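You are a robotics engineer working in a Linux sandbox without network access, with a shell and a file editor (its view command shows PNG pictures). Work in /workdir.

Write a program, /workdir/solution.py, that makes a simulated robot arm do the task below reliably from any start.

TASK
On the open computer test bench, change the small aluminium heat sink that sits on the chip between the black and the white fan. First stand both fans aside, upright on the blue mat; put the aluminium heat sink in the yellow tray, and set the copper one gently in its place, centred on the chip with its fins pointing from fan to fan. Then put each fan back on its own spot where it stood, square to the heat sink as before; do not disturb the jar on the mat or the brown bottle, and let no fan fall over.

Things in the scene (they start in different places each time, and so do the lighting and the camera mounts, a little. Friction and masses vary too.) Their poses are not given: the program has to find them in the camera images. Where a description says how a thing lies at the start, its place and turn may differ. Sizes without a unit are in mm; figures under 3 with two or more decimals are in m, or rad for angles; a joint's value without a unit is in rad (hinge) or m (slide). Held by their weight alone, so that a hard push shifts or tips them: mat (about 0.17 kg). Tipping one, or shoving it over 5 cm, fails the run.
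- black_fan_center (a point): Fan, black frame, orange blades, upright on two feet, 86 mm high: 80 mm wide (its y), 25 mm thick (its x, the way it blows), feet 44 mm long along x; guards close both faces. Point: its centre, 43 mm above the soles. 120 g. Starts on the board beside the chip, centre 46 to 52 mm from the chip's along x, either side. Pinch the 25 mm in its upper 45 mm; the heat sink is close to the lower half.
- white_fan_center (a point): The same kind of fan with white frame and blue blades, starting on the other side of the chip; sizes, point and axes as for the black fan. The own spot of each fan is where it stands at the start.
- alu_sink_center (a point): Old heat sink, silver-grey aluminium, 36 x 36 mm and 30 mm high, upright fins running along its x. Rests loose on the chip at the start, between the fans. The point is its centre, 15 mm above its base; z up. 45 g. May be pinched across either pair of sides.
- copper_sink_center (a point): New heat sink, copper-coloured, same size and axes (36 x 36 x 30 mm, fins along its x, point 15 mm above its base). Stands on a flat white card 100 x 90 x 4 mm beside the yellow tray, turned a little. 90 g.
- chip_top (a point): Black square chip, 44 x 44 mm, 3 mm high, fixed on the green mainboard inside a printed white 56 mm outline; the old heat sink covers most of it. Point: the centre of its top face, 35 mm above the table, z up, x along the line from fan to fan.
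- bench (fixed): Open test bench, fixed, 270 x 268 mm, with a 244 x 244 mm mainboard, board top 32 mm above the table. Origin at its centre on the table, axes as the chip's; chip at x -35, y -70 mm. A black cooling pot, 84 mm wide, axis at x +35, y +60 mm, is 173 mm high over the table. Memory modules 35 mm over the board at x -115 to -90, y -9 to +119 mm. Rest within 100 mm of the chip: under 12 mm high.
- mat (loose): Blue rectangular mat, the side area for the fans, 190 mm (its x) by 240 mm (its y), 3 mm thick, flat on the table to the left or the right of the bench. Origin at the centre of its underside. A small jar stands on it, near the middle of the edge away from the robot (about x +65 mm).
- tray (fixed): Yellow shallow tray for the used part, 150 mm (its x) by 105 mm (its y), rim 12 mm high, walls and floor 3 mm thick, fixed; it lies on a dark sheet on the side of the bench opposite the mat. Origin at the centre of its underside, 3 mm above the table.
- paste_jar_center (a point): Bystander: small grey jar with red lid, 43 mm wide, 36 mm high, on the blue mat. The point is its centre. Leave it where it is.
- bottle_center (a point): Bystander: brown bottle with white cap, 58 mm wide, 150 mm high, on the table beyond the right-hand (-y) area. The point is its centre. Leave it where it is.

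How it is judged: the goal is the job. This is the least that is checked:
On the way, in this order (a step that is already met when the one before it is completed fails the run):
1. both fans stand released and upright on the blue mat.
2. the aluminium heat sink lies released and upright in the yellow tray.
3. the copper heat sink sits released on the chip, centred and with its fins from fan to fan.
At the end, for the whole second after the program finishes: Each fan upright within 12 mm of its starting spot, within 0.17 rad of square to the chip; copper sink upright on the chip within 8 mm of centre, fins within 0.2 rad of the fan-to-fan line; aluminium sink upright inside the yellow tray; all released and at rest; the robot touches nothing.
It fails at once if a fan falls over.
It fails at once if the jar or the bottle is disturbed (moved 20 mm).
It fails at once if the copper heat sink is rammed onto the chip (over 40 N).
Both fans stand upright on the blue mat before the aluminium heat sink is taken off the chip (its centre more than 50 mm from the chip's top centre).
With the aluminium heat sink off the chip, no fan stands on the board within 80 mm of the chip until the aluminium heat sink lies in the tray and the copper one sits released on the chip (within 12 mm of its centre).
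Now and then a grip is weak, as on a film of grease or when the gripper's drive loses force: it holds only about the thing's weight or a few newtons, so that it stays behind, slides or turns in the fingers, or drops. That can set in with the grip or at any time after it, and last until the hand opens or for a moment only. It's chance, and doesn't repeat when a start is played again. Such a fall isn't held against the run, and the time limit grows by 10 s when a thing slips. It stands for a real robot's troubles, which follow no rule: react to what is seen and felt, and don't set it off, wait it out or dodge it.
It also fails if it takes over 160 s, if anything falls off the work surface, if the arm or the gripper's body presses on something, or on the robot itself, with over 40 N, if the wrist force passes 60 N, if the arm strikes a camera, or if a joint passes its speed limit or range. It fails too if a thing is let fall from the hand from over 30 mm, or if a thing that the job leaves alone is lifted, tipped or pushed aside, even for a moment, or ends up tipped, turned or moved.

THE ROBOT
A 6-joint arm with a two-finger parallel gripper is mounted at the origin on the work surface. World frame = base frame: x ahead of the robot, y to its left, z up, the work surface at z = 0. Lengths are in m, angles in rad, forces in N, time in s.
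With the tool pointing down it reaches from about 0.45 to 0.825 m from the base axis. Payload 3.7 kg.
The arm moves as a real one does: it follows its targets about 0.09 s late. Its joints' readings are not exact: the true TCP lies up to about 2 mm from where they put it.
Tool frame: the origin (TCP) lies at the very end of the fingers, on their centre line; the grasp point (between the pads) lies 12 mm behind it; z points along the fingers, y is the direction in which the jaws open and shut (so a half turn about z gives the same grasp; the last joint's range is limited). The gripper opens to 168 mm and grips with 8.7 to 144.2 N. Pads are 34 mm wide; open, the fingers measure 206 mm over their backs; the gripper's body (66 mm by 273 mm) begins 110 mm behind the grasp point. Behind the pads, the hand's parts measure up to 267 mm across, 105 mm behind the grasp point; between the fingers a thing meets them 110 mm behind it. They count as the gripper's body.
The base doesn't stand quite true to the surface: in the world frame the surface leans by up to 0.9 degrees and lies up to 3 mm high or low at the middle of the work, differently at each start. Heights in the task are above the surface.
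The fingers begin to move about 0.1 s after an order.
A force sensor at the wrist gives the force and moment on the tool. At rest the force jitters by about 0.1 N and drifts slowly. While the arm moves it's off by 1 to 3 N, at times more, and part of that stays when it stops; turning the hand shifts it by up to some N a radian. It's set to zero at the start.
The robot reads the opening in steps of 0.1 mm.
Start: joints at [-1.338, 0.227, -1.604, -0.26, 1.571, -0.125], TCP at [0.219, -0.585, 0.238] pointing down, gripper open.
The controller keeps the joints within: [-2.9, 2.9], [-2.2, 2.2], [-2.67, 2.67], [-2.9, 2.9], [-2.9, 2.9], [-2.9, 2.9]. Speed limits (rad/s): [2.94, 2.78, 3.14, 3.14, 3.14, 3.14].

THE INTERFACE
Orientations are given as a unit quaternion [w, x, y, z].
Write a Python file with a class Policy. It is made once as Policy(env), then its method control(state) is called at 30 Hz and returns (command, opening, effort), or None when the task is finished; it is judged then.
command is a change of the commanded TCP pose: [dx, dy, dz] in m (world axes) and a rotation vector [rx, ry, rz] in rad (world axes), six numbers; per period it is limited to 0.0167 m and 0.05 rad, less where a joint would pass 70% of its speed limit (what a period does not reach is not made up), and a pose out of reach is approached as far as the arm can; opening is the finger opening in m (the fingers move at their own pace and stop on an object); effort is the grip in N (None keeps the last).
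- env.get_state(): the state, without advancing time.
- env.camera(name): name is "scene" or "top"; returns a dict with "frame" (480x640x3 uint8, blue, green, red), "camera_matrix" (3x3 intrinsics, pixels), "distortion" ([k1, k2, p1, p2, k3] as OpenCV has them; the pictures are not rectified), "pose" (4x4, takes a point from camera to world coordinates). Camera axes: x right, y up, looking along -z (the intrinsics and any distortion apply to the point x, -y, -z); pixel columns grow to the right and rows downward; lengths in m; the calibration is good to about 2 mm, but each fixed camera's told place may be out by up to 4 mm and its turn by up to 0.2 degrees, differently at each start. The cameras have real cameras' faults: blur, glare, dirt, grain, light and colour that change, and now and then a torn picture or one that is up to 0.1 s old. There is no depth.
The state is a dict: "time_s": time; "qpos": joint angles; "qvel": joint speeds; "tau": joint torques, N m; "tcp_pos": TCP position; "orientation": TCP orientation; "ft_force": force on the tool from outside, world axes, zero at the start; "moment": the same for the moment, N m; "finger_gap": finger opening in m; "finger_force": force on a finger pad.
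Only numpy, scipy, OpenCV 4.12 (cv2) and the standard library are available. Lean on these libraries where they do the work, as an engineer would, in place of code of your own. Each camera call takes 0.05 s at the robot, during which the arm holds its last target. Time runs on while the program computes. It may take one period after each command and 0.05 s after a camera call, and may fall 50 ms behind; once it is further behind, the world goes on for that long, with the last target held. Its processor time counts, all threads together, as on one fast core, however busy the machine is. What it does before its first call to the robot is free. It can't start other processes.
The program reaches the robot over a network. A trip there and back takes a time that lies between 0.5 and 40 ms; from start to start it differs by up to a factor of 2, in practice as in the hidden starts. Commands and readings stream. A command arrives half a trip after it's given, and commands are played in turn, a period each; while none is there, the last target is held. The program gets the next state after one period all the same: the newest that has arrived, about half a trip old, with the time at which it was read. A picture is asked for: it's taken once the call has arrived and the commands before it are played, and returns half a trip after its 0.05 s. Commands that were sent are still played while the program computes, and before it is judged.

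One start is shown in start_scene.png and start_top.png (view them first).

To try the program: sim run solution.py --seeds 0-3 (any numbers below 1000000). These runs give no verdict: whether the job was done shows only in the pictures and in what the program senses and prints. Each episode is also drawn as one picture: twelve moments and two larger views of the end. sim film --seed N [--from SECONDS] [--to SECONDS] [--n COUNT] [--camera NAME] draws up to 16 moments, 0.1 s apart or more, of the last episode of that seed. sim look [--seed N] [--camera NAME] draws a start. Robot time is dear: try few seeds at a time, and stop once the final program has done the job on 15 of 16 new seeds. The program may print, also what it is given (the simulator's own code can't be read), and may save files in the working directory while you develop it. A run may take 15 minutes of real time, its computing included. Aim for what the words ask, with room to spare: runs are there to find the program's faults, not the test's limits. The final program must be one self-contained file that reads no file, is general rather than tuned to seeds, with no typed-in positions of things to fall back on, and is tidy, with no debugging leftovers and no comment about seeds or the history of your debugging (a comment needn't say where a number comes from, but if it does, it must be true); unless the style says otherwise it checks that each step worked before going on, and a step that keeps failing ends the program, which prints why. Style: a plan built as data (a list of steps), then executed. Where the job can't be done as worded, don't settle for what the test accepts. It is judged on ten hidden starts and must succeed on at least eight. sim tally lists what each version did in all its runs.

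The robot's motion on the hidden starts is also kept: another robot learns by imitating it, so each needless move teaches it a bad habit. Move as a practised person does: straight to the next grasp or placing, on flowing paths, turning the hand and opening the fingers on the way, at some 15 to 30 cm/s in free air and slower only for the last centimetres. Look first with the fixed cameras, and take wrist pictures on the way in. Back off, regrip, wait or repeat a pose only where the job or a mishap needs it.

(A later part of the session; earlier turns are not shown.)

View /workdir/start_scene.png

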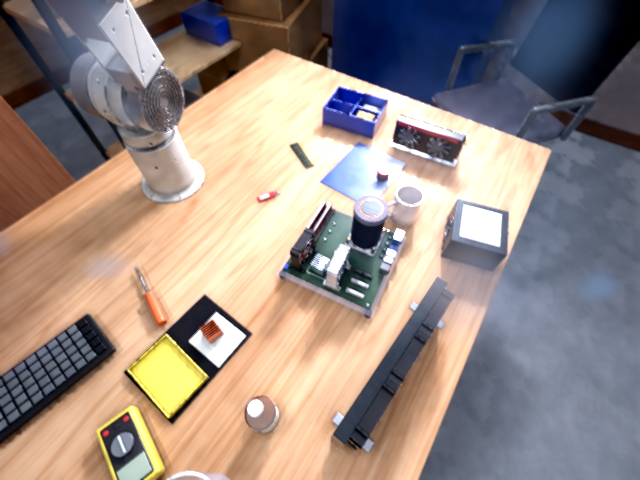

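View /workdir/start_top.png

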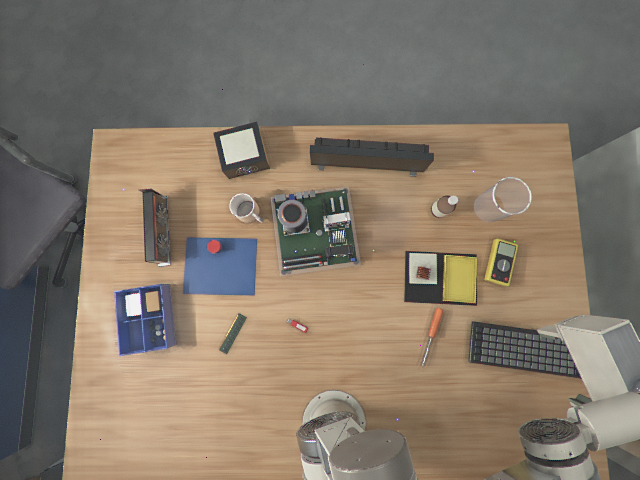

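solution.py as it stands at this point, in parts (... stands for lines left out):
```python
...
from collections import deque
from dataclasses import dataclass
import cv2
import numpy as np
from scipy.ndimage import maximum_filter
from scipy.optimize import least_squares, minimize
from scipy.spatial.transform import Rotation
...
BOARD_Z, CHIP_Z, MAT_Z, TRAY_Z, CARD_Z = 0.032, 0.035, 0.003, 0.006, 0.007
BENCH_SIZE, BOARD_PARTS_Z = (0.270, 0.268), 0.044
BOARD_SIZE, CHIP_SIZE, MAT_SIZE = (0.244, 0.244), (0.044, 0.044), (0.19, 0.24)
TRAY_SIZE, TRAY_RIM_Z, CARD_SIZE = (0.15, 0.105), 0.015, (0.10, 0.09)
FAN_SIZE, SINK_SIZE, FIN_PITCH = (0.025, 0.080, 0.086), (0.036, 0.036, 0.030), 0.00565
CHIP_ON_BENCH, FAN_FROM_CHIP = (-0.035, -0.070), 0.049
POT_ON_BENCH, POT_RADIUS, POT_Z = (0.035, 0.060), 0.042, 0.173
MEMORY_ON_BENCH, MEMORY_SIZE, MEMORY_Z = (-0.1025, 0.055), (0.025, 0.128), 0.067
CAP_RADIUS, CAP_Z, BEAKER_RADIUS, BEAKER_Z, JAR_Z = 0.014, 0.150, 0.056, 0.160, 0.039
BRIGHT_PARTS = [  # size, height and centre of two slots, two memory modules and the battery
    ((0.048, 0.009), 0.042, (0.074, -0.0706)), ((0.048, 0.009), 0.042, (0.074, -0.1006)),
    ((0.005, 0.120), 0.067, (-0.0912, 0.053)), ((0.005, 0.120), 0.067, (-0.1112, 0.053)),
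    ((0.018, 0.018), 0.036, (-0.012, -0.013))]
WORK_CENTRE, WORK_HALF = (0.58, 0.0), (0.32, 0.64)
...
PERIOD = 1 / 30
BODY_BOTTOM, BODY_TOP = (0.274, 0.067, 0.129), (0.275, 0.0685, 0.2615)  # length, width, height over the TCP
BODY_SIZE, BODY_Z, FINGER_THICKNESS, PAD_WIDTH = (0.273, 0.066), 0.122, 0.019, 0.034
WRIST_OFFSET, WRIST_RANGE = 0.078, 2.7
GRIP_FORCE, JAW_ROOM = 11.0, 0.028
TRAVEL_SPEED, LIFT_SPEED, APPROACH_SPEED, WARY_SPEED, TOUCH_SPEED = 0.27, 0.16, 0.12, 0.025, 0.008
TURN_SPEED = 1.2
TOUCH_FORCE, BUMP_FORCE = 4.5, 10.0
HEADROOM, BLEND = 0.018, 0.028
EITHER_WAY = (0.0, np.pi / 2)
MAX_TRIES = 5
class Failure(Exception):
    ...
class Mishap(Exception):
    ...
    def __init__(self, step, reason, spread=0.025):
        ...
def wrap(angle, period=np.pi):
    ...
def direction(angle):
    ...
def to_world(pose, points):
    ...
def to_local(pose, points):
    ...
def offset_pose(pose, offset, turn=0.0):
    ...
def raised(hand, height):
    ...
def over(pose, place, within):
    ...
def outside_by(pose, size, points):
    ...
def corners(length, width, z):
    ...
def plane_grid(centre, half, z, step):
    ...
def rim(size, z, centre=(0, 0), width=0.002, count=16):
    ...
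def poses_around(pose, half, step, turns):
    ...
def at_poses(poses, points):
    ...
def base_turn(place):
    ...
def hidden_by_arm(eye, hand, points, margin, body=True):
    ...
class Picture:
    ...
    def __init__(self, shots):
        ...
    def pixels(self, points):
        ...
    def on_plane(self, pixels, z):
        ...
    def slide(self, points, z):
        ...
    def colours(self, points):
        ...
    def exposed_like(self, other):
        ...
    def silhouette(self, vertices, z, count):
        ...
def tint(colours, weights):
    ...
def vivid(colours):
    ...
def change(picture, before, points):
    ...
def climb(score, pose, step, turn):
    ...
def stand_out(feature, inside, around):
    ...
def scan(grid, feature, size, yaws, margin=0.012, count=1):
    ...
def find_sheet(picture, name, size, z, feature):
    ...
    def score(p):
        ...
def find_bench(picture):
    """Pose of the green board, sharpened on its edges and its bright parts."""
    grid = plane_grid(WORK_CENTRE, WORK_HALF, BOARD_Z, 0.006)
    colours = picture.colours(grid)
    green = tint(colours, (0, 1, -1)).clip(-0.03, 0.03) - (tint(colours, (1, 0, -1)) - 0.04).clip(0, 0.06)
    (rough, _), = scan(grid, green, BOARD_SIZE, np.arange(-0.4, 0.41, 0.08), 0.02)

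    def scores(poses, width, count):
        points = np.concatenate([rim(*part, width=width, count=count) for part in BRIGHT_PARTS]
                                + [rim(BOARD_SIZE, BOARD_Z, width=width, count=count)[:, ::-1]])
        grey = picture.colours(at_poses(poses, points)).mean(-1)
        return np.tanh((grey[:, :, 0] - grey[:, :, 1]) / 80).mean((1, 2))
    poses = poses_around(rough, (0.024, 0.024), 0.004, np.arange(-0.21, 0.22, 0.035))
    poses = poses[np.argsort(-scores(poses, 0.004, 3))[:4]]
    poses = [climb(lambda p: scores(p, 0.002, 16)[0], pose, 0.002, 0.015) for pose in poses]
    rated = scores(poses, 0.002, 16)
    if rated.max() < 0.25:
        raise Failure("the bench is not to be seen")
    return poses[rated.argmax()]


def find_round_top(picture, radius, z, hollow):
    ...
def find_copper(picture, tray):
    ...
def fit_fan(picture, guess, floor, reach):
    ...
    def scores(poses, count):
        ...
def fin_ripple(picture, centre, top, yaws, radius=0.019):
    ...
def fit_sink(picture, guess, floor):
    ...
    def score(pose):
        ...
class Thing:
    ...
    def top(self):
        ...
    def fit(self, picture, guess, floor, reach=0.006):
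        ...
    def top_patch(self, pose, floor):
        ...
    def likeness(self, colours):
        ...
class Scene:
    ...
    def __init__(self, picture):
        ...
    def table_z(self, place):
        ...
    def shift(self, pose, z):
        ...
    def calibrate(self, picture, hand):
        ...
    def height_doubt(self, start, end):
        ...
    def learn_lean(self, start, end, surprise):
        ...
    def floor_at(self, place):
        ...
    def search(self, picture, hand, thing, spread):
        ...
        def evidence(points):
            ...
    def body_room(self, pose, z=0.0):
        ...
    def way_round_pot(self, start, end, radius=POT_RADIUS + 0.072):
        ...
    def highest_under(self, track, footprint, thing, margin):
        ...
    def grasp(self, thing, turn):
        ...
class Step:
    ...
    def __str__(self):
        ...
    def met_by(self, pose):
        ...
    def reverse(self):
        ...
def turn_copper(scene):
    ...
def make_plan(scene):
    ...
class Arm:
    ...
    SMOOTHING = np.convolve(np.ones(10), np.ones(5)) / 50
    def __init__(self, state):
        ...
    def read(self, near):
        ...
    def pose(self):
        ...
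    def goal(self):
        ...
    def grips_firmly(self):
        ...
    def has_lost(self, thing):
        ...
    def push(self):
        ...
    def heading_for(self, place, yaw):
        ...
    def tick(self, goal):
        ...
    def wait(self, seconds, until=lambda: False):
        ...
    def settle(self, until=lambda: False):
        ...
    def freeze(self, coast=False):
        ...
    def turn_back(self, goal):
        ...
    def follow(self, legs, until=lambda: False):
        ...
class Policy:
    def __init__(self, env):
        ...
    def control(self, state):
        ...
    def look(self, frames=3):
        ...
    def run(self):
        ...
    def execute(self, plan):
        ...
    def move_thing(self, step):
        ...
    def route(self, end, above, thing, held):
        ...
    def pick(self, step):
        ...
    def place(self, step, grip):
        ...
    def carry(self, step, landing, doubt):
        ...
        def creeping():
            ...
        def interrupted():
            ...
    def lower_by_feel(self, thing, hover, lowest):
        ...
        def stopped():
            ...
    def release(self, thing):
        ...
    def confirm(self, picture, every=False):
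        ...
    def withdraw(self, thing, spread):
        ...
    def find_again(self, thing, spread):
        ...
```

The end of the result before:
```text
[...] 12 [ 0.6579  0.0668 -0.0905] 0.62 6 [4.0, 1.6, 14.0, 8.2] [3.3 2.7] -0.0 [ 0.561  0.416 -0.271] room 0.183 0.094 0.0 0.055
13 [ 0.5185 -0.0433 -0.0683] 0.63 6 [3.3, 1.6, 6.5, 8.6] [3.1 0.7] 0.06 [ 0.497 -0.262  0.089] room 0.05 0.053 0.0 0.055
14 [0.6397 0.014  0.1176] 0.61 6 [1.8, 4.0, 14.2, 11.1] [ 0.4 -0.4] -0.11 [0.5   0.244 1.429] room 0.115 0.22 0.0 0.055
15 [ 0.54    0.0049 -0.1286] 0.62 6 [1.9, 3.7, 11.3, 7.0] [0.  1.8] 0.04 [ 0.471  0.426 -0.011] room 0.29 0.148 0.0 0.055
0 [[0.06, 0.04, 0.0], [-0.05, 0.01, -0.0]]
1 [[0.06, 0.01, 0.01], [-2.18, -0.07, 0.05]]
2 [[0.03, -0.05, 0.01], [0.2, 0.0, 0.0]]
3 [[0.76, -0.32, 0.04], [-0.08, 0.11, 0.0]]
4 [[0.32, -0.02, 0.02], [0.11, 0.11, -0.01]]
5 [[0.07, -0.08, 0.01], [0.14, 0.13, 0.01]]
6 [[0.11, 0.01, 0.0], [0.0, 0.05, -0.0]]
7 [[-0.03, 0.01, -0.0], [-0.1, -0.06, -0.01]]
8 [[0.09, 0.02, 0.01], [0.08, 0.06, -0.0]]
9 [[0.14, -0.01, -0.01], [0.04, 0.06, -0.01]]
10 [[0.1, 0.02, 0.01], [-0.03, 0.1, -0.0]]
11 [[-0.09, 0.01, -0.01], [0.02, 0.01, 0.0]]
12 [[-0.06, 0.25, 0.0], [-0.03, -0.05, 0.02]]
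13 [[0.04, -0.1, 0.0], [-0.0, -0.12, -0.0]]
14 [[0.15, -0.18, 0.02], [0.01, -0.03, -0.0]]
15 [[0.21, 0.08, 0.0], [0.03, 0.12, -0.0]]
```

```bash
cd /workdir && sim run solution.py --seeds 100-103
```

```text
seed 100: ran (42.88 s, 0.15 s of it while the program computed)
  peaks (forces smoothed over 0.04 s; joint_speed as a share of its limit): {'wrist_N': 12.2, 'joint_speed': 0.26}
  printed:
    Done: the heat sink is changed and both fans are back.
seed 101: ran (44.31 s, 0.17 s of it while the program computed)
  peaks (forces smoothed over 0.04 s; joint_speed as a share of its limit): {'wrist_N': 11.2, 'joint_speed': 0.48}
  printed:
    Done: the heat sink is changed and both fans are back.
seed 102: ran (42.67 s, 0.17 s of it while the program computed)
  peaks (forces smoothed over 0.04 s; joint_speed as a share of its limit): {'wrist_N': 13.13, 'joint_speed': 0.45}
  printed:
    23.1 s, copper sink to the chip: the grip went weak
    Done: the heat sink is changed and both fans are back.
seed 103: ran (1.82 s, 0.09 s of it while the program computed)
  peaks (forces smoothed over 0.04 s; joint_speed as a share of its limit): {'wrist_N': 0.03, 'joint_speed': 0.0}
  printed:
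    Stopped: the bench is not to be seen
seed 100 drawn, picture: /workdir/pics/film_61_100.png
seed 101 drawn, picture: /workdir/pics/film_61_101.png
seed 102 drawn, picture: /workdir/pics/film_61_102.png
4 run
```

```bash
cd /workdir && sim look --seed 103 --camera top; cat grab.py; cat v.py | head -20
```

View /workdir/pics/film_61_102.png

```text
picture: /workdir/pics/look_1.png
import numpy as np, pickle, time, os
class Policy:
    def __init__(s, env):
        s.env=env
    def control(s, st):
        d={'st':st,'scene':[],'top':[]}
        for i in range(5):
            for c in ('scene','top'):
                d[c].append(s.env.camera(c))
        n=len(os.listdir('/workdir/data'))
        print(d["scene"][0]["pose"][0,3])
        pickle.dump(d,open('/workdir/data/g_%f.pkl'%time.time(),'wb'))
        return None
import pickle,cv2,numpy as np
def load(s): return pickle.load(open(f'data/s{s}.pkl','rb'))
def proj(c,P):
    P=np.asarray(P,float).reshape(-1,3);T=c['pose'];q=(P-T[:3,3])@T[:3,:3]*[1,-1,-1]
    return cv2.projectPoints(q,np.zeros(3),np.zeros(3),c['camera_matrix'],c['distortion'])[0].reshape(-1,2)
def mos(L,n):
    while len(L)%n: L.append(np.zeros_like(L[0]))
    return np.vstack([np.hstack(L[i:i+n]) for i in range(0,len(L),n)])
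if __name__=='__main__':
    for c in('top','scene'):
        L=[load(s)[c][0]['frame'] for s in range(16)]
        if c=='top': L=[f[130:380,100:560] for f in L]
        else: L=[f[90:460,90:550] for f in L]
        cv2.imwrite(f'pics/all_{c}.png',mos(L,4))
```

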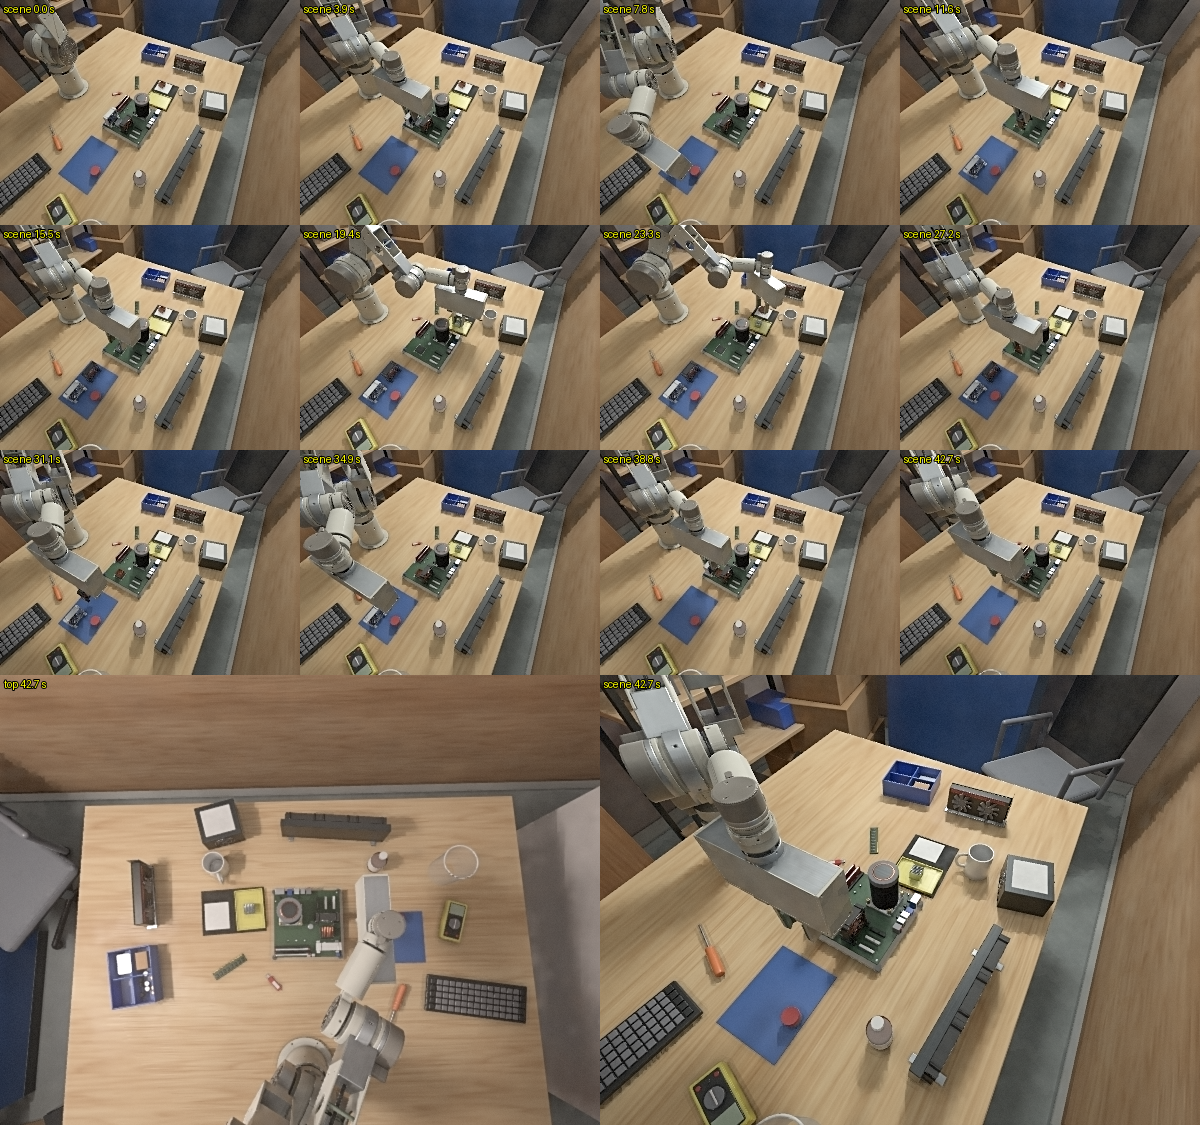

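View /workdir/pics/look_1.png

```bash
cd /workdir && sim run grab.py --seeds 103 && mv data/g_*.pkl data/s103.pkl; sim look --help
```

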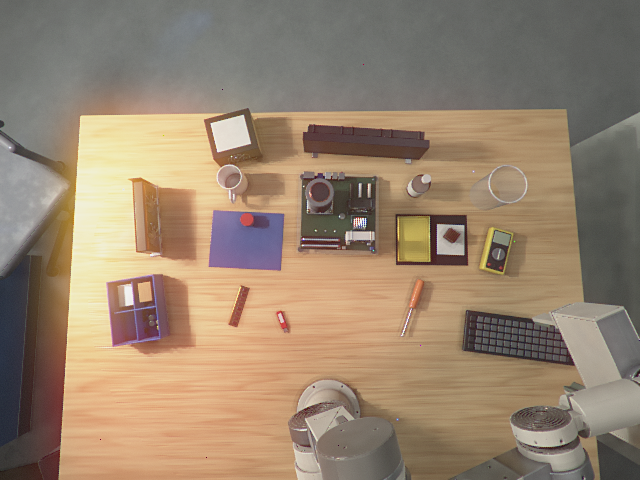

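```text
seed 103: ran (2.16 s)
  peaks (forces smoothed over 0.04 s; joint_speed as a share of its limit): {'wrist_N': 0.03, 'joint_speed': 0.0}
  printed:
    0.7963919189638746
1 run
usage: sim look [-h] [--seed SEED] [--camera CAMERA]

options:
  -h, --help       show this help message and exit
  --seed SEED
  --camera CAMERA
```

```bash
cd /workdir && cat > qb.py <<'E'
from v import load,mos
from solution import *
np.set_printoptions(suppress=True,linewidth=200,precision=3)
L=[]
for s in (103,0,1,7):
    p=Picture(load(s)['top'])
    grid = plane_grid(WORK_CENTRE, WORK_HALF, BOARD_Z, 0.006)
    colours = p.colours(grid)
    green = tint(colours, (0, 1, -1)).clip(-0.03, 0.03) - (tint(colours, (1, 0, -1)) - 0.04).clip(0, 0.06)
    print(s,scan(grid, green, BOARD_SIZE, np.arange(-0.4, 0.41, 0.08), 0.02,4))
    g2=tint(colours,(-1,2,-1))
    for im in (colours,np.dstack([128+green*3000]*3),np.dstack([128+g2*1000]*3)): L.append(cv2.resize(im.clip(0,255).astype(np.uint8)[::-1,::-1],None,fx=2,fy=2))
cv2.imwrite('pics/a.png',mos(L,3))
E
python3 qb.py
```

View /workdir/pics/a.png

```text
103 [(array([0.634, 0.042, 0.08 ]), np.float32(0.010181413)), (array([ 0.646, -0.036,  0.   ]), np.float32(0.009858882)), (array([ 0.568,  0.018, -0.4  ]), np.float32(0.00946331)), (array([0.508, 0.03 , 0.08 ]), np.float32(0.00862308))]
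0 [(array([ 0.634, -0.042, -0.16 ]), np.float32(0.036316343)), (array([ 0.832,  0.306, -0.4  ]), np.float32(0.0106638335)), (array([ 0.85 ,  0.342, -0.4  ]), np.float32(0.010597417)), (array([ 0.88 , -0.222, -0.08 ]), np.float32(0.00999019))]
1 [(array([ 0.616, -0.072,  0.   ]), np.float32(0.034923688)), (array([ 0.646, -0.072,  0.   ]), np.float32(0.033033095)), (array([ 0.46 , -0.342,  0.   ]), np.float32(0.01539349)), (array([ 0.46 , -0.474, -0.08 ]), np.float32(0.012550106))]
7 [(array([ 0.592, -0.084, -0.16 ]), np.float32(0.03533914)), (array([ 0.718, -0.102, -0.16 ]), np.float32(0.010389132)), (array([ 0.502, -0.456, -0.4  ]), np.float32(0.009784264)), (array([0.838, 0.312, 0.4  ]), np.float32(0.00944231))]
```

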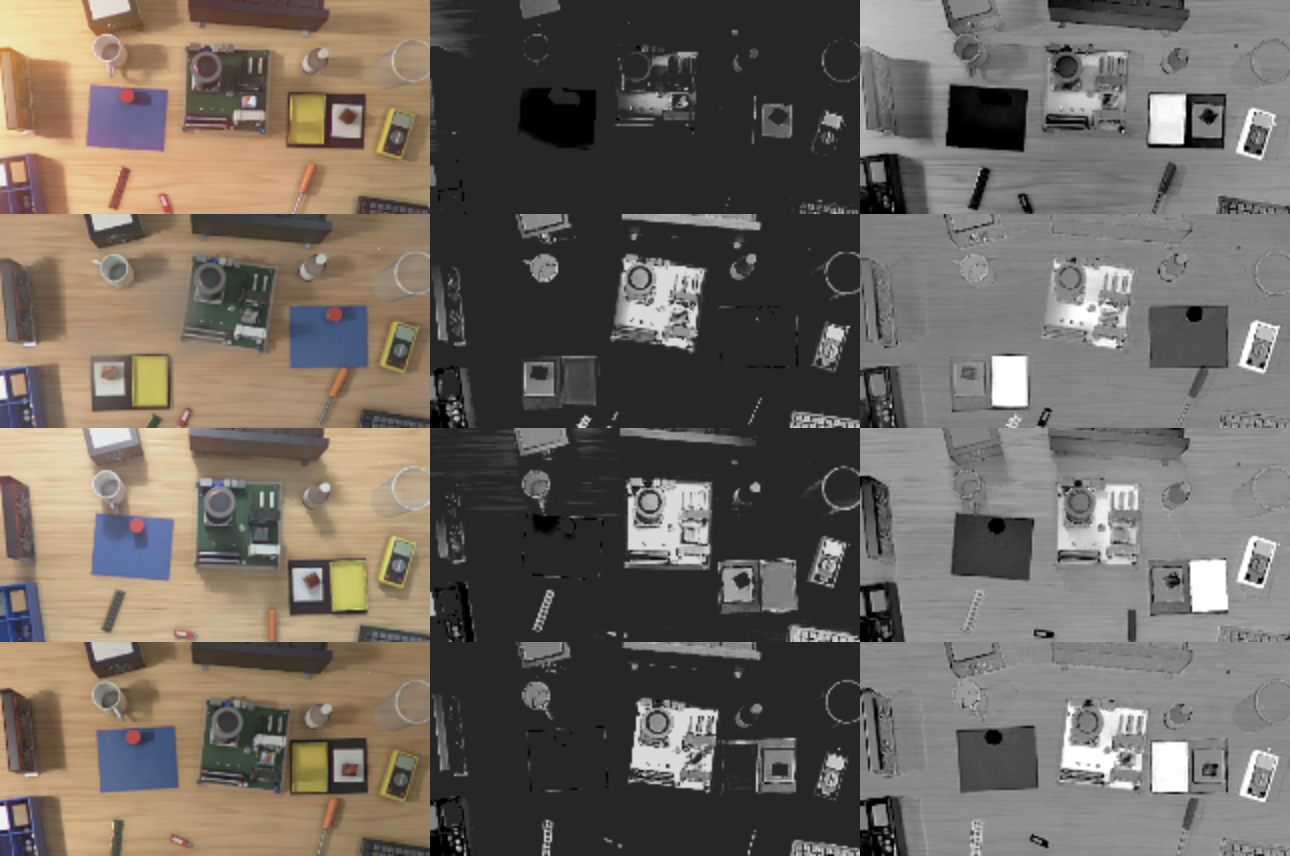

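```bash
cd /workdir && python3 - <<'E'
from v import *
np.set_printoptions(suppress=True,linewidth=200,precision=3)
for s in list(range(8))+[103]:
    c=load(s)['top'][0];print(c['pose'][:3,3],c['pose'][:3,2],c['camera_matrix'][[0,0,1],[0,2,2]],c['distortion'])
E
mkdir -p looks; time (for s in $(seq 500 579); do f=$(sim look --seed $s --camera top | awk '{print $2}'); mv $f looks/$s.png; done); ls looks | wc -l
```

```text
[0.43  0.005 1.206] [-0.137 -0.005  0.991] [366.35 321.98 233.03] [-0.033  0.037 -0.    -0.    -0.013]
[0.43  0.026 1.228] [-0.134  0.001  0.991] [366.35 321.98 233.03] [-0.033  0.037 -0.    -0.    -0.013]
[0.421 0.03  1.228] [-0.144  0.015  0.99 ] [366.35 321.98 233.03] [-0.033  0.037 -0.    -0.    -0.013]
[0.42  0.02  1.225] [-0.126 -0.015  0.992] [366.35 321.98 233.03] [-0.033  0.037 -0.    -0.    -0.013]
[0.426 0.015 1.234] [-0.14  -0.013  0.99 ] [366.35 321.98 233.03] [-0.033  0.037 -0.    -0.    -0.013]
[0.424 0.022 1.216] [-0.132  0.006  0.991] [366.35 321.98 233.03] [-0.033  0.037 -0.    -0.    -0.013]
[0.465 0.008 1.222] [-0.11  -0.002  0.994] [366.35 321.98 233.03] [-0.033  0.037 -0.    -0.    -0.013]
[0.404 0.002 1.209] [-0.155 -0.029  0.987] [366.35 321.98 233.03] [-0.033  0.037 -0.    -0.    -0.013]
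[0.427 0.014 1.208] [-0.116 -0.004  0.993] [366.35 321.98 233.03] [-0.033  0.037 -0.    -0.    -0.013]
80

real	4m57.314s
user	0m2.681s
sys	0m0.825s
```

```bash
cd /workdir && python3 - <<'E'
s=open('solution.py').read()
a=s.index('    colours = picture.colours(grid)\n    green =')
b=s.index('    def scores(poses, width, count):')
s=s[:a]+'''    colours = picture.colours(grid)
    # The board is greener and darker than the table, whatever the light's colour.
    green, light = tint(colours, (-1, 2, -1)), np.log(colours.sum(-1) + 60)
    feature = np.tanh((green - np.median(green)) / 0.05) + np.tanh((np.median(light) - light) / 0.4)
    (rough, _), = scan(grid, feature, BOARD_SIZE, np.arange(-0.4, 0.41, 0.08), 0.02)

'''+s[b:]
open('solution.py','w').write(s)
E
cat > tb.py <<'E'
import glob,pickle,sys,os
from v import load,mos
from solution import *
import solution as so, v12
np.set_printoptions(suppress=True,linewidth=200,precision=3)
def shots():
    for s in list(range(16))+[103]: yield str(s),load(s)['top']
    ref=dict(load(4)['top'][0]);T=ref['pose'].copy();T[2,3]=1.222;ref['pose']=T
    for n in sorted(glob.glob('looks/*.png')): yield os.path.basename(n)[:-4],[dict(ref,frame=cv2.imread(n))]*3
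def flare(sh,rng):
    y,x=np.mgrid[:480,:640];c=rng.uniform([100,50],[540,350]);g=np.exp(-((x-c[0])**2+(y-c[1])**2)/2/rng.uniform(80,200)**2)
    add=g[...,None]*rng.uniform(15,45)*np.array([[.3,.55,1],[1,.8,.6],[.9,.9,.9]][rng.integers(3)]);gain=rng.uniform(.9,1.1,3)
    return [dict(s,frame=(s['frame']*gain+add).clip(0,255).astype(np.uint8)) for s in sh]
if __name__=='__main__':
  rng=np.random.default_rng(0);_s=so.scan
  for n,sh in shots():
    out=[];ref=None
    for k in range(3):
        p=Picture(sh if k==0 else flare(sh,rng));got=[]
        def sc(*a,**kw): r=_s(*a,count=2,**kw) if len(a)<6 else _s(*a); got.append(r);return r[:1]
        so.scan=sc
        try: b=so.find_bench(p)
        except Failure: b=np.zeros(3)
        so.scan=_s
        if ref is None: ref=b
        r=got[0];out.append('%s rough %s c %.2f/%.2f d %.1f'%(b if k==0 else '',(to_local(ref,r[0][0][:2])*1000).round().tolist()+[round(float(r[0][0][2]-ref[2]),2)],r[0][1],r[1][1],np.linalg.norm((b-ref)[:2])*1000))
    print(n,' | '.join(out))
E
python3 tb.py
```

```text
0 [ 0.631 -0.039 -0.141] rough [3.0, 4.0, -0.02] c 0.84/0.80 d 0.0 |  rough [-3.0, 3.0, -0.02] c 0.85/0.80 d 0.0 |  rough [3.0, 4.0, -0.02] c 0.86/0.82 d 0.1
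1 [ 0.612 -0.068 -0.018] rough [-2.0, 2.0, 0.02] c 0.72/0.64 d 0.0 |  rough [-2.0, 2.0, 0.02] c 0.77/0.67 d 0.1 |  rough [-2.0, 2.0, 0.02] c 0.71/0.58 d 0.2
2 [ 0.587  0.021 -0.114] rough [-0.0, -3.0, 0.03] c 0.97/0.85 d 0.0 |  rough [-0.0, -3.0, 0.03] c 0.98/0.85 d 0.1 |  rough [-0.0, -3.0, 0.03] c 0.91/0.81 d 0.1
3 [0.582 0.084 0.033] rough [-2.0, 0.0, 0.05] c 0.84/0.76 d 0.0 |  rough [-2.0, 0.0, 0.05] c 0.86/0.80 d 0.1 |  rough [-2.0, 0.0, 0.05] c 0.82/0.76 d 0.2
4 [ 0.536  0.002 -0.121] rough [-4.0, -3.0, 0.04] c 0.88/0.67 d 0.0 |  rough [-4.0, -3.0, 0.04] c 0.95/0.65 d 0.0 |  rough [-4.0, -3.0, 0.04] c 0.78/0.62 d 0.0
5 [0.533 0.09  0.07 ] rough [16.0, -13.0, -0.23] c 0.73/0.72 d 0.0 |  rough [-1.0, 0.0, 0.01] c 0.67/0.61 d 0.0 |  rough [16.0, -13.0, -0.23] c 0.76/0.71 d 0.1
6 [ 0.647  0.053 -0.026] rough [-1.0, 1.0, 0.03] c 0.93/0.84 d 0.0 |  rough [-1.0, 1.0, 0.03] c 0.93/0.83 d 0.1 |  rough [-1.0, 1.0, 0.03] c 0.81/0.75 d 0.1
7 [ 0.588 -0.086 -0.107] rough [-2.0, 2.0, 0.03] c 0.91/0.76 d 0.0 |  rough [-2.0, 2.0, 0.03] c 0.95/0.67 d 0.0 |  rough [-2.0, 2.0, 0.03] c 0.84/0.72 d 0.1
8 [ 0.583  0.006 -0.08 ] rough [-3.0, 0.0, -0.0] c 0.98/0.82 d 0.0 |  rough [-3.0, 0.0, -0.0] c 0.89/0.50 d 0.0 |  rough [-3.0, 0.0, -0.0] c 0.95/0.78 d 0.0
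9 [ 0.632 -0.011  0.089] rough [-4.0, -1.0, -0.01] c 0.87/0.71 d 0.0 |  rough [-4.0, -1.0, -0.01] c 0.88/0.68 d 0.1 |  rough [-4.0, -1.0, -0.01] c 0.93/0.74 d 0.0
10 [ 0.645  0.032 -0.104] rough [1.0, -2.0, 0.02] c 0.98/0.77 d 0.0 |  rough [1.0, -2.0, 0.02] c 0.90/0.56 d 0.0 |  rough [1.0, -2.0, 0.02] c 0.94/0.58 d 0.1
11 [ 0.562  0.02  -0.132] rough [-0.0, -2.0, -0.03] c 0.81/0.57 d 0.0 |  rough [-0.0, -2.0, -0.03] c 0.65/0.53 d 0.1 |  rough [-0.0, -2.0, -0.03] c 0.75/0.55 d 0.2
12 [ 0.669  0.073 -0.201] rough [4.0, -19.0, -0.2] c 0.66/0.59 d 0.0 |  rough [4.0, -19.0, -0.2] c 0.69/0.61 d 0.1 |  rough [-10.0, -10.0, 0.12] c 0.70/0.60 d 13.4
13 [ 0.53  -0.036 -0.176] rough [27.0, -1.0, 0.1] c 0.79/0.75 d 0.0 |  rough [27.0, -1.0, 0.18] c 0.78/0.75 d 531.0 |  rough [27.0, -1.0, 0.1] c 0.78/0.78 d 531.0
14 [0.64  0.014 0.118] rough [0.0, -2.0, 0.04] c 0.73/0.60 d 0.0 |  rough [0.0, -2.0, 0.04] c 0.70/0.56 d 0.0 |  rough [0.0, -2.0, 0.04] c 0.76/0.61 d 0.1
15 [ 0.54   0.005 -0.129] rough [-2.0, 1.0, 0.05] c 0.74/0.60 d 0.0 |  rough [-2.0, 1.0, 0.05] c 0.72/0.56 d 0.2 |  rough [-2.0, 1.0, 0.05] c 0.75/0.60 d 0.0
103 [ 0.631 -0.033 -0.033] rough [-3.0, 3.0, 0.03] c 0.62/0.58 d 0.0 |  rough [-3.0, 3.0, 0.03] c 0.66/0.58 d 0.1 |  rough [-3.0, 3.0, 0.03] c 0.58/0.57 d 0.1
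500 [ 0.554  0.011 -0.016] rough [-4.0, 1.0, 0.02] c 0.92/0.70 d 0.0 |  rough [-4.0, 1.0, 0.02] c 0.95/0.52 d 0.1 |  rough [-4.0, 1.0, 0.02] c 0.86/0.65 d 0.1
501 [0.57  0.038 0.143] rough [-2.0, -2.0, 0.02] c 0.95/0.65 d 0.0 |  rough [-2.0, -2.0, 0.02] c 0.85/0.71 d 0.0 |  rough [-2.0, -2.0, 0.02] c 0.89/0.70 d 0.1
502 [ 0.617  0.082 -0.021] rough [-2.0, 2.0, 0.02] c 0.95/0.85 d 0.0 |  rough [-2.0, 2.0, 0.02] c 0.91/0.81 d 0.0 |  rough [-2.0, 2.0, 0.02] c 0.96/0.85 d 0.0
503 [ 0.661 -0.026  0.045] rough [-3.0, 2.0, 0.04] c 0.89/0.73 d 0.0 |  rough [-3.0, 2.0, 0.04] c 0.85/0.69 d 0.0 |  rough [-3.0, 2.0, 0.04] c 0.87/0.71 d 0.0
504 [0.661 0.039 0.076] rough [-2.0, 3.0, 0.0] c 0.91/0.72 d 0.0 |  rough [-2.0, 3.0, 0.0] c 0.95/0.75 d 0.1 |  rough [-2.0, 3.0, 0.0] c 0.92/0.73 d 0.1
505 [ 0.579 -0.037  0.178] rough [1.0, 0.0, -0.02] c 0.84/0.74 d 0.0 |  rough [1.0, 0.0, -0.02] c 0.79/0.69 d 0.1 |  rough [1.0, 0.0, -0.02] c 0.82/0.71 d 0.0
506 [ 0.548 -0.097 -0.024] rough [-5.0, 1.0, 0.02] c 0.87/0.67 d 0.0 |  rough [-5.0, 1.0, 0.02] c 0.89/0.67 d 0.1 |  rough [-5.0, 1.0, 0.02] c 0.84/0.63 d 0.1
507 [ 0.539 -0.036  0.026] rough [-1.0, 0.0, -0.03] c 0.95/0.80 d 0.0 |  rough [5.0, 0.0, -0.03] c 0.87/0.73 d 0.0 |  rough [5.0, 0.0, -0.03] c 0.92/0.78 d 0.1
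508 [ 0.593 -0.025 -0.093] rough [-1.0, 1.0, 0.01] c 0.77/0.70 d 0.0 |  rough [-1.0, 1.0, 0.01] c 0.80/0.73 d 0.0 |  rough [-1.0, 1.0, 0.01] c 0.73/0.66 d 0.2
509 [0.521 0.114 0.042] rough [5.0, -1.0, -0.04] c 0.91/0.77 d 0.0 |  rough [5.0, -1.0, -0.04] c 0.69/0.58 d 0.1 |  rough [5.0, -1.0, -0.04] c 0.91/0.50 d 0.1
510 [0.614 0.115 0.109] rough [-4.0, -1.0, -0.03] c 0.67/0.61 d 0.0 |  rough [-4.0, -1.0, -0.03] c 0.67/0.59 d 0.0 |  rough [-4.0, -1.0, -0.03] c 0.62/0.54 d 0.1
511 [0.614 0.047 0.163] rough [2.0, 0.0, -0.0] c 0.78/0.65 d 0.0 |  rough [2.0, 0.0, -0.0] c 0.77/0.61 d 0.0 |  rough [2.0, 0.0, -0.0] c 0.83/0.66 d 0.0
512 [ 0.66   0.124 -0.07 ] rough [-2.0, 2.0, -0.01] c 0.91/0.83 d 0.0 |  rough [-2.0, 2.0, -0.01] c 0.93/0.86 d 0.2 |  rough [-2.0, 2.0, -0.01] c 0.79/0.72 d 0.1
513 [0.654 0.043 0.01 ] rough [-2.0, -1.0, -0.01] c 0.94/0.79 d 0.0 |  rough [-2.0, -1.0, -0.01] c 0.85/0.71 d 0.1 |  rough [-2.0, -1.0, -0.01] c 0.96/0.81 d 0.1
514 [ 0.639 -0.033  0.005] rough [1.0, 3.0, -0.0] c 0.97/0.87 d 0.0 |  rough [1.0, 3.0, -0.0] c 1.00/0.90 d 0.1 |  rough [1.0, 3.0, -0.0] c 0.96/0.85 d 0.0
515 [0. 0. 0.] rough [646.0, 96.0, -0.4] c 0.48/0.41 d 0.0 |  rough [646.0, 96.0, -0.4] c 0.41/0.40 d 0.0 |  rough [646.0, 96.0, -0.4] c 0.45/0.41 d 0.0
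516 [0. 0. 0.] rough [532.0, -6.0, 0.08] c 0.88/0.87 d 0.0 |  rough [490.0, -12.0, 0.08] c 0.84/0.81 d 489.0 |  rough [532.0, -6.0, 0.08] c 0.88/0.87 d 0.0
517 [ 0.598  0.009 -0.104] rough [-0.0, 3.0, 0.02] c 0.79/0.64 d 0.0 |  rough [-0.0, 3.0, 0.02] c 0.76/0.60 d 0.0 |  rough [-0.0, 3.0, 0.02] c 0.82/0.65 d 0.2
518 [0.626 0.068 0.076] rough [2.0, -2.0, 0.0] c 0.84/0.60 d 0.0 |  rough [2.0, -2.0, 0.0] c 0.78/0.57 d 0.1 |  rough [2.0, -2.0, 0.0] c 0.90/0.62 d 0.2
519 [ 0.508 -0.009  0.072] rough [0.0, 3.0, 0.01] c 0.92/0.85 d 0.0 |  rough [0.0, 3.0, 0.01] c 0.91/0.84 d 0.1 |  rough [0.0, 3.0, 0.01] c 0.90/0.82 d 0.1
520 [ 0.542  0.092 -0.026] rough [-4.0, -2.0, 0.03] c 0.95/0.69 d 0.0 |  rough [-4.0, -2.0, 0.03] c 0.88/0.58 d 0.0 |  rough [-4.0, -2.0, 0.03] c 0.88/0.58 d 0.0
521 [ 0.62   0.052 -0.107] rough [-4.0, 2.0, 0.03] c 0.82/0.55 d 0.0 |  rough [-4.0, 2.0, 0.03] c 0.77/0.54 d 0.0 |  rough [-4.0, -4.0, 0.03] c 0.76/0.45 d 0.0
522 [ 0.543  0.071 -0.057] rough [1.0, 1.0, -0.02] c 0.98/0.85 d 0.0 |  rough [1.0, 1.0, -0.02] c 0.98/0.85 d 0.1 |  rough [1.0, 1.0, -0.02] c 0.89/0.57 d 0.1
523 [0.511 0.095 0.075] rough [-3.0, 1.0, 0.01] c 0.79/0.69 d 0.0 |  rough [-3.0, 1.0, 0.01] c 0.80/0.75 d 0.0 |  rough [-3.0, 1.0, 0.01] c 0.81/0.50 d 0.0
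524 [ 0.558 -0.021  0.153] rough [-2.0, 3.0, 0.01] c 0.89/0.57 d 0.0 |  rough [-2.0, 3.0, 0.01] c 0.88/0.55 d 0.1 |  rough [-2.0, 3.0, 0.01] c 0.85/0.55 d 0.1
525 [ 0.57   0.003 -0.093] rough [4.0, -2.0, 0.01] c 0.77/0.72 d 0.0 |  rough [4.0, -2.0, 0.01] c 0.76/0.71 d 0.0 |  rough [4.0, -2.0, 0.01] c 0.79/0.73 d 0.1
526 [ 0.609 -0.034  0.116] rough [8.0, 3.0, -0.04] c 0.75/0.67 d 0.0 |  rough [8.0, 3.0, -0.04] c 0.75/0.67 d 0.1 |  rough [13.0, 2.0, -0.12] c 0.75/0.67 d 0.1
527 [0.636 0.022 0.034] rough [-2.0, 2.0, -0.03] c 0.65/0.54 d 0.0 |  rough [-2.0, 2.0, -0.03] c 0.60/0.50 d 0.0 |  rough [-2.0, 2.0, -0.03] c 0.61/0.53 d 0.1
528 [ 0.616 -0.047 -0.07 ] rough [-0.0, -1.0, -0.01] c 0.64/0.60 d 0.0 |  rough [-0.0, -1.0, -0.01] c 0.72/0.66 d 0.1 |  rough [-0.0, -1.0, -0.01] c 0.58/0.58 d 0.1
529 [ 0.623 -0.036 -0.004] rough [-1.0, 0.0, 0.0] c 0.85/0.50 d 0.0 |  rough [-1.0, 0.0, 0.0] c 0.83/0.48 d 0.2 |  rough [-1.0, 0.0, 0.0] c 0.81/0.49 d 0.0
530 [ 0.646 -0.062  0.007] rough [-6.0, -3.0, -0.01] c 0.80/0.66 d 0.0 |  rough [-6.0, -3.0, -0.01] c 0.82/0.71 d 0.1 |  rough [-6.0, -3.0, -0.01] c 0.70/0.54 d 0.0
531 [0.594 0.061 0.129] rough [-2.0, -0.0, 0.03] c 0.87/0.69 d 0.0 |  rough [-2.0, -0.0, 0.03] c 0.81/0.62 d 0.0 |  rough [-2.0, -0.0, 0.03] c 0.86/0.68 d 0.1
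532 [ 0.505 -0.013  0.168] rough [3.0, 0.0, -0.01] c 0.96/0.81 d 0.0 |  rough [3.0, 0.0, -0.01] c 0.98/0.81 d 0.0 |  rough [3.0, 0.0, -0.01] c 0.88/0.52 d 0.1
533 [0. 0. 0.] rough [658.0, -78.0, -0.08] c 0.81/0.81 d 0.0 |  rough [616.0, -72.0, -0.16] c 0.77/0.75 d 621.7 |  rough [616.0, -72.0, -0.16] c 0.74/0.72 d 621.7
534 [0.529 0.128 0.189] rough [3.0, -3.0, -0.03] c 0.84/0.78 d 0.0 |  rough [3.0, -3.0, -0.03] c 0.75/0.72 d 0.2 |  rough [3.0, -3.0, -0.03] c 0.78/0.72 d 0.2
535 [0.587 0.09  0.056] rough [-1.0, 1.0, 0.02] c 0.96/0.63 d 0.0 |  rough [-1.0, 1.0, 0.02] c 0.88/0.59 d 0.0 |  rough [-1.0, 1.0, 0.02] c 0.93/0.54 d 0.1
536 [ 0.578 -0.029  0.136] rough [-4.0, -0.0, 0.02] c 0.81/0.64 d 0.0 |  rough [-4.0, -0.0, 0.02] c 0.77/0.61 d 0.1 |  rough [-4.0, -0.0, 0.02] c 0.81/0.55 d 0.1
537 [ 0.582 -0.029  0.076] rough [-2.0, -1.0, 0.0] c 0.86/0.74 d 0.0 |  rough [-2.0, -1.0, 0.0] c 0.90/0.76 d 0.0 |  rough [-2.0, -1.0, 0.0] c 0.84/0.71 d 0.0
538 [ 0.647  0.117 -0.209] rough [9.0, -19.0, -0.19] c 0.75/0.66 d 0.0 |  rough [-13.0, -5.0, 0.13] c 0.74/0.64 d 11.7 |  rough [-13.0, -5.0, 0.05] c 0.79/0.69 d 11.6
539 [0.554 0.019 0.097] rough [-4.0, -1.0, -0.02] c 0.72/0.60 d 0.0 |  rough [-4.0, -1.0, -0.02] c 0.67/0.53 d 0.1 |  rough [-4.0, -1.0, -0.02] c 0.73/0.58 d 0.0
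540 [0.553 0.053 0.172] rough [3.0, 0.0, -0.01] c 0.92/0.57 d 0.0 |  rough [3.0, 0.0, -0.01] c 0.93/0.56 d 0.0 |  rough [3.0, 0.0, -0.01] c 0.93/0.57 d 0.0
541 [0.631 0.09  0.042] rough [3.0, -0.0, -0.04] c 0.89/0.85 d 0.0 |  rough [3.0, -0.0, -0.04] c 0.86/0.82 d 0.2 |  rough [3.0, -0.0, -0.04] c 0.84/0.78 d 0.2
542 [ 0.563  0.092 -0.085] rough [-1.0, -2.0, 0.01] c 0.85/0.61 d 0.0 |  rough [-1.0, -2.0, 0.01] c 0.84/0.59 d 0.2 |  rough [-1.0, -2.0, 0.01] c 0.86/0.60 d 0.0
543 [0.532 0.007 0.027] rough [0.0, -1.0, -0.03] c 0.84/0.74 d 0.0 |  rough [0.0, -1.0, -0.03] c 0.75/0.65 d 0.0 |  rough [0.0, -1.0, -0.03] c 0.83/0.72 d 0.1
544 [ 0.606 -0.001 -0.013] rough [-2.0, 1.0, 0.01] c 0.84/0.72 d 0.0 |  rough [-2.0, 1.0, 0.01] c 0.86/0.74 d 0.0 |  rough [-2.0, 1.0, 0.01] c 0.86/0.74 d 0.0
545 [ 0.598 -0.035  0.142] rough [0.0, -1.0, 0.02] c 0.67/0.66 d 0.0 |  rough [0.0, -1.0, 0.02] c 0.65/0.62 d 0.1 |  rough [0.0, -1.0, 0.02] c 0.69/0.65 d 0.1
546 [0.558 0.038 0.055] rough [-2.0, -2.0, 0.02] c 0.92/0.62 d 0.0 |  rough [-2.0, -2.0, 0.02] c 0.95/0.62 d 0.0 |  rough [-2.0, -2.0, 0.02] c 0.88/0.55 d 0.1
547 [0.575 0.072 0.108] rough [-1.0, -0.0, -0.03] c 0.99/0.54 d 0.0 |  rough [-1.0, -0.0, -0.03] c 0.95/0.57 d 0.0 |  rough [-1.0, -0.0, -0.03] c 0.91/0.49 d 0.0
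548 [0.553 0.021 0.004] rough [-3.0, 3.0, -0.0] c 1.04/0.56 d 0.0 |  rough [-3.0, 3.0, -0.0] c 1.02/0.54 d 0.1 |  rough [-3.0, 3.0, -0.0] c 1.06/0.53 d 0.1
549 [0.568 0.034 0.124] rough [-5.0, 2.0, 0.04] c 0.94/0.58 d 0.0 |  rough [-5.0, 2.0, 0.04] c 0.93/0.58 d 0.0 |  rough [-5.0, 2.0, 0.04] c 0.96/0.59 d 0.0
550 [ 0.492 -0.047  0.086] rough [-2.0, -1.0, -0.01] c 0.93/0.77 d 0.0 |  rough [-2.0, -1.0, -0.01] c 0.93/0.77 d 0.1 |  rough [-2.0, -1.0, -0.01] c 0.93/0.76 d 0.0
551 [0.65 0.05 0.09] rough [-3.0, 4.0, -0.01] c 0.93/0.71 d 0.0 |  rough [-3.0, 4.0, -0.01] c 0.83/0.64 d 0.0 |  rough [-3.0, 4.0, -0.01] c 0.87/0.67 d 0.1
552 [ 0.51  -0.01  -0.022] rough [28.0, -1.0, 0.1] c 0.88/0.81 d 0.0 |  rough [28.0, -1.0, 0.1] c 0.84/0.79 d 0.1 |  rough [28.0, -1.0, 0.1] c 0.87/0.84 d 0.1
553 [0.634 0.131 0.098] rough [16.0, -19.0, -0.26] c 0.58/0.50 d 0.0 |  rough [223.0, -365.0, -0.18] c 0.55/0.51 d 647.7 |  rough [16.0, -19.0, -0.26] c 0.60/0.55 d 0.1
554 [ 0.617 -0.067  0.127] rough [5.0, 1.0, -0.05] c 0.80/0.74 d 0.0 |  rough [5.0, 1.0, -0.05] c 0.73/0.69 d 0.1 |  rough [5.0, 1.0, -0.05] c 0.85/0.78 d 0.2
555 [ 0.554 -0.039  0.094] rough [2.0, 3.0, -0.01] c 0.85/0.64 d 0.0 |  rough [2.0, 3.0, -0.01] c 0.86/0.65 d 0.0 |  rough [2.0, 3.0, -0.01] c 0.80/0.67 d 0.0
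556 [ 0.557  0.    -0.241] rough [30.0, 1.0, 0.16] c 0.93/0.84 d 0.0 |  rough [30.0, 1.0, 0.16] c 0.86/0.80 d 0.2 |  rough [30.0, 1.0, 0.16] c 0.91/0.83 d 0.1
557 [ 0.569 -0.028  0.095] rough [-0.0, 4.0, -0.02] c 0.95/0.70 d 0.0 |  rough [-0.0, 4.0, -0.02] c 0.89/0.64 d 0.1 |  rough [-0.0, 4.0, -0.02] c 0.93/0.54 d 0.1
558 [ 0.531  0.033 -0.106] rough [1.0, 3.0, 0.03] c 0.76/0.45 d 0.0 |  rough [1.0, 3.0, 0.03] c 0.79/0.45 d 0.1 |  rough [1.0, 3.0, 0.03] c 0.79/0.45 d 0.1
559 [0.538 0.002 0.054] rough [-6.0, -1.0, 0.03] c 0.91/0.53 d 0.0 |  rough [-6.0, -1.0, 0.03] c 0.87/0.60 d 0.0 |  rough [-6.0, -1.0, 0.03] c 0.91/0.73 d 0.1
560 [ 0.684  0.034 -0.05 ] rough [-2.0, 2.0, -0.03] c 0.78/0.61 d 0.0 |  rough [-2.0, 2.0, -0.03] c 0.73/0.58 d 0.1 |  rough [-2.0, 2.0, -0.03] c 0.79/0.61 d 0.0
561 [0.562 0.07  0.088] rough [-0.0, 2.0, -0.01] c 0.90/0.54 d 0.0 |  rough [-0.0, 2.0, -0.01] c 0.76/0.52 d 0.2 |  rough [-0.0, 2.0, -0.01] c 0.92/0.56 d 0.1
562 [ 0.526  0.06  -0.18 ] rough [24.0, -1.0, 0.1] c 0.91/0.90 d 0.0 |  rough [-12.0, -2.0, 0.1] c 0.88/0.87 d 12.1 |  rough [-11.0, -8.0, 0.1] c 0.79/0.78 d 12.1
563 [ 0.499 -0.061  0.078] rough [-3.0, 1.0, 0.0] c 0.94/0.87 d 0.0 |  rough [-3.0, 1.0, 0.0] c 0.87/0.82 d 0.0 |  rough [-3.0, 1.0, 0.0] c 0.87/0.81 d 0.0
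564 [0.544 0.097 0.012] rough [-0.0, -1.0, -0.01] c 0.99/0.90 d 0.0 |  rough [-0.0, -1.0, -0.01] c 0.97/0.86 d 0.0 |  rough [-0.0, -1.0, -0.01] c 0.98/0.88 d 0.0
565 [ 0.626 -0.066  0.118] rough [-4.0, 0.0, 0.04] c 0.83/0.73 d 0.0 |  rough [-4.0, 0.0, 0.04] c 0.79/0.70 d 0.2 |  rough [-4.0, 0.0, 0.04] c 0.83/0.72 d 0.0
566 [ 0.662  0.065 -0.094] rough [16.0, -16.0, -0.23] c 0.78/0.70 d 0.0 |  rough [16.0, -16.0, -0.23] c 0.83/0.72 d 0.1 |  rough [-4.0, 1.0, 0.01] c 0.82/0.72 d 0.0
567 [ 0.645 -0.024  0.084] rough [1.0, -0.0, -0.0] c 0.93/0.80 d 0.0 |  rough [1.0, -0.0, -0.0] c 0.89/0.76 d 0.0 |  rough [1.0, -0.0, -0.0] c 0.97/0.81 d 0.0
568 [ 0.588 -0.024  0.017] rough [-2.0, 0.0, -0.02] c 0.85/0.53 d 0.0 |  rough [-2.0, 0.0, -0.02] c 0.75/0.57 d 0.0 |  rough [-2.0, 0.0, -0.02] c 0.78/0.49 d 0.0
569 [ 0.528 -0.059 -0.02 ] rough [28.0, -0.0, 0.1] c 0.88/0.84 d 0.0 |  rough [28.0, -0.0, 0.1] c 0.90/0.87 d 0.1 |  rough [28.0, -0.0, 0.1] c 0.75/0.73 d 0.1
570 [ 0.61   0.013 -0.098] rough [-0.0, -1.0, 0.02] c 0.83/0.68 d 0.0 |  rough [-0.0, -1.0, 0.02] c 0.80/0.65 d 0.0 |  rough [-0.0, -1.0, 0.02] c 0.76/0.61 d 0.2
571 [0.614 0.026 0.013] rough [2.0, -2.0, -0.01] c 0.85/0.71 d 0.0 |  rough [2.0, -2.0, -0.01] c 0.83/0.70 d 0.1 |  rough [2.0, -2.0, -0.01] c 0.83/0.69 d 0.1
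572 [0.636 0.032 0.191] rough [-2.0, -1.0, 0.05] c 0.83/0.72 d 0.0 |  rough [-2.0, -1.0, 0.05] c 0.81/0.69 d 0.1 |  rough [-2.0, -1.0, 0.05] c 0.79/0.68 d 0.1
573 [0. 0. 0.] rough [610.0, -48.0, -0.08] c 0.86/0.85 d 0.0 |  rough [610.0, -48.0, -0.08] c 0.89/0.88 d 0.0 |  rough [610.0, -48.0, -0.08] c 0.85/0.85 d 0.0
574 [ 0.605  0.014 -0.007] rough [-1.0, -2.0, 0.01] c 0.75/0.43 d 0.0 |  rough [-7.0, -2.0, 0.01] c 0.57/0.46 d 0.1 |  rough [-1.0, -2.0, 0.01] c 0.48/0.38 d 0.2
575 [0. 0. 0.] rough [562.0, 24.0, 0.08] c 0.92/0.82 d 0.0 |  rough [562.0, 24.0, 0.08] c 0.85/0.77 d 0.0 |  rough [562.0, 24.0, 0.08] c 0.90/0.80 d 0.0
576 [ 0.599  0.028 -0.106] rough [-1.0, 2.0, 0.03] c 0.92/0.57 d 0.0 |  rough [-1.0, 2.0, 0.03] c 0.85/0.66 d 0.0 |  rough [-1.0, 2.0, 0.03] c 0.98/0.71 d 0.0
577 [ 0.643 -0.038 -0.211] rough [33.0, 4.0, 0.13] c 0.81/0.80 d 0.0 |  rough [-8.0, -5.0, 0.05] c 0.76/0.73 d 12.4 |  rough [-8.0, -5.0, 0.05] c 0.74/0.74 d 12.5
578 [0.604 0.016 0.085] rough [-0.0, 2.0, -0.0] c 0.87/0.72 d 0.0 |  rough [-0.0, 2.0, -0.0] c 0.81/0.68 d 0.1 |  rough [-0.0, 2.0, -0.0] c 0.81/0.68 d 0.0
579 [ 0.524  0.028 -0.027] rough [2.0, -4.0, 0.03] c 0.80/0.80 d 0.0 |  rough [44.0, -3.0, 0.03] c 0.79/0.77 d 525.1 |  rough [2.0, -4.0, 0.03] c 0.86/0.83 d 0.0
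```

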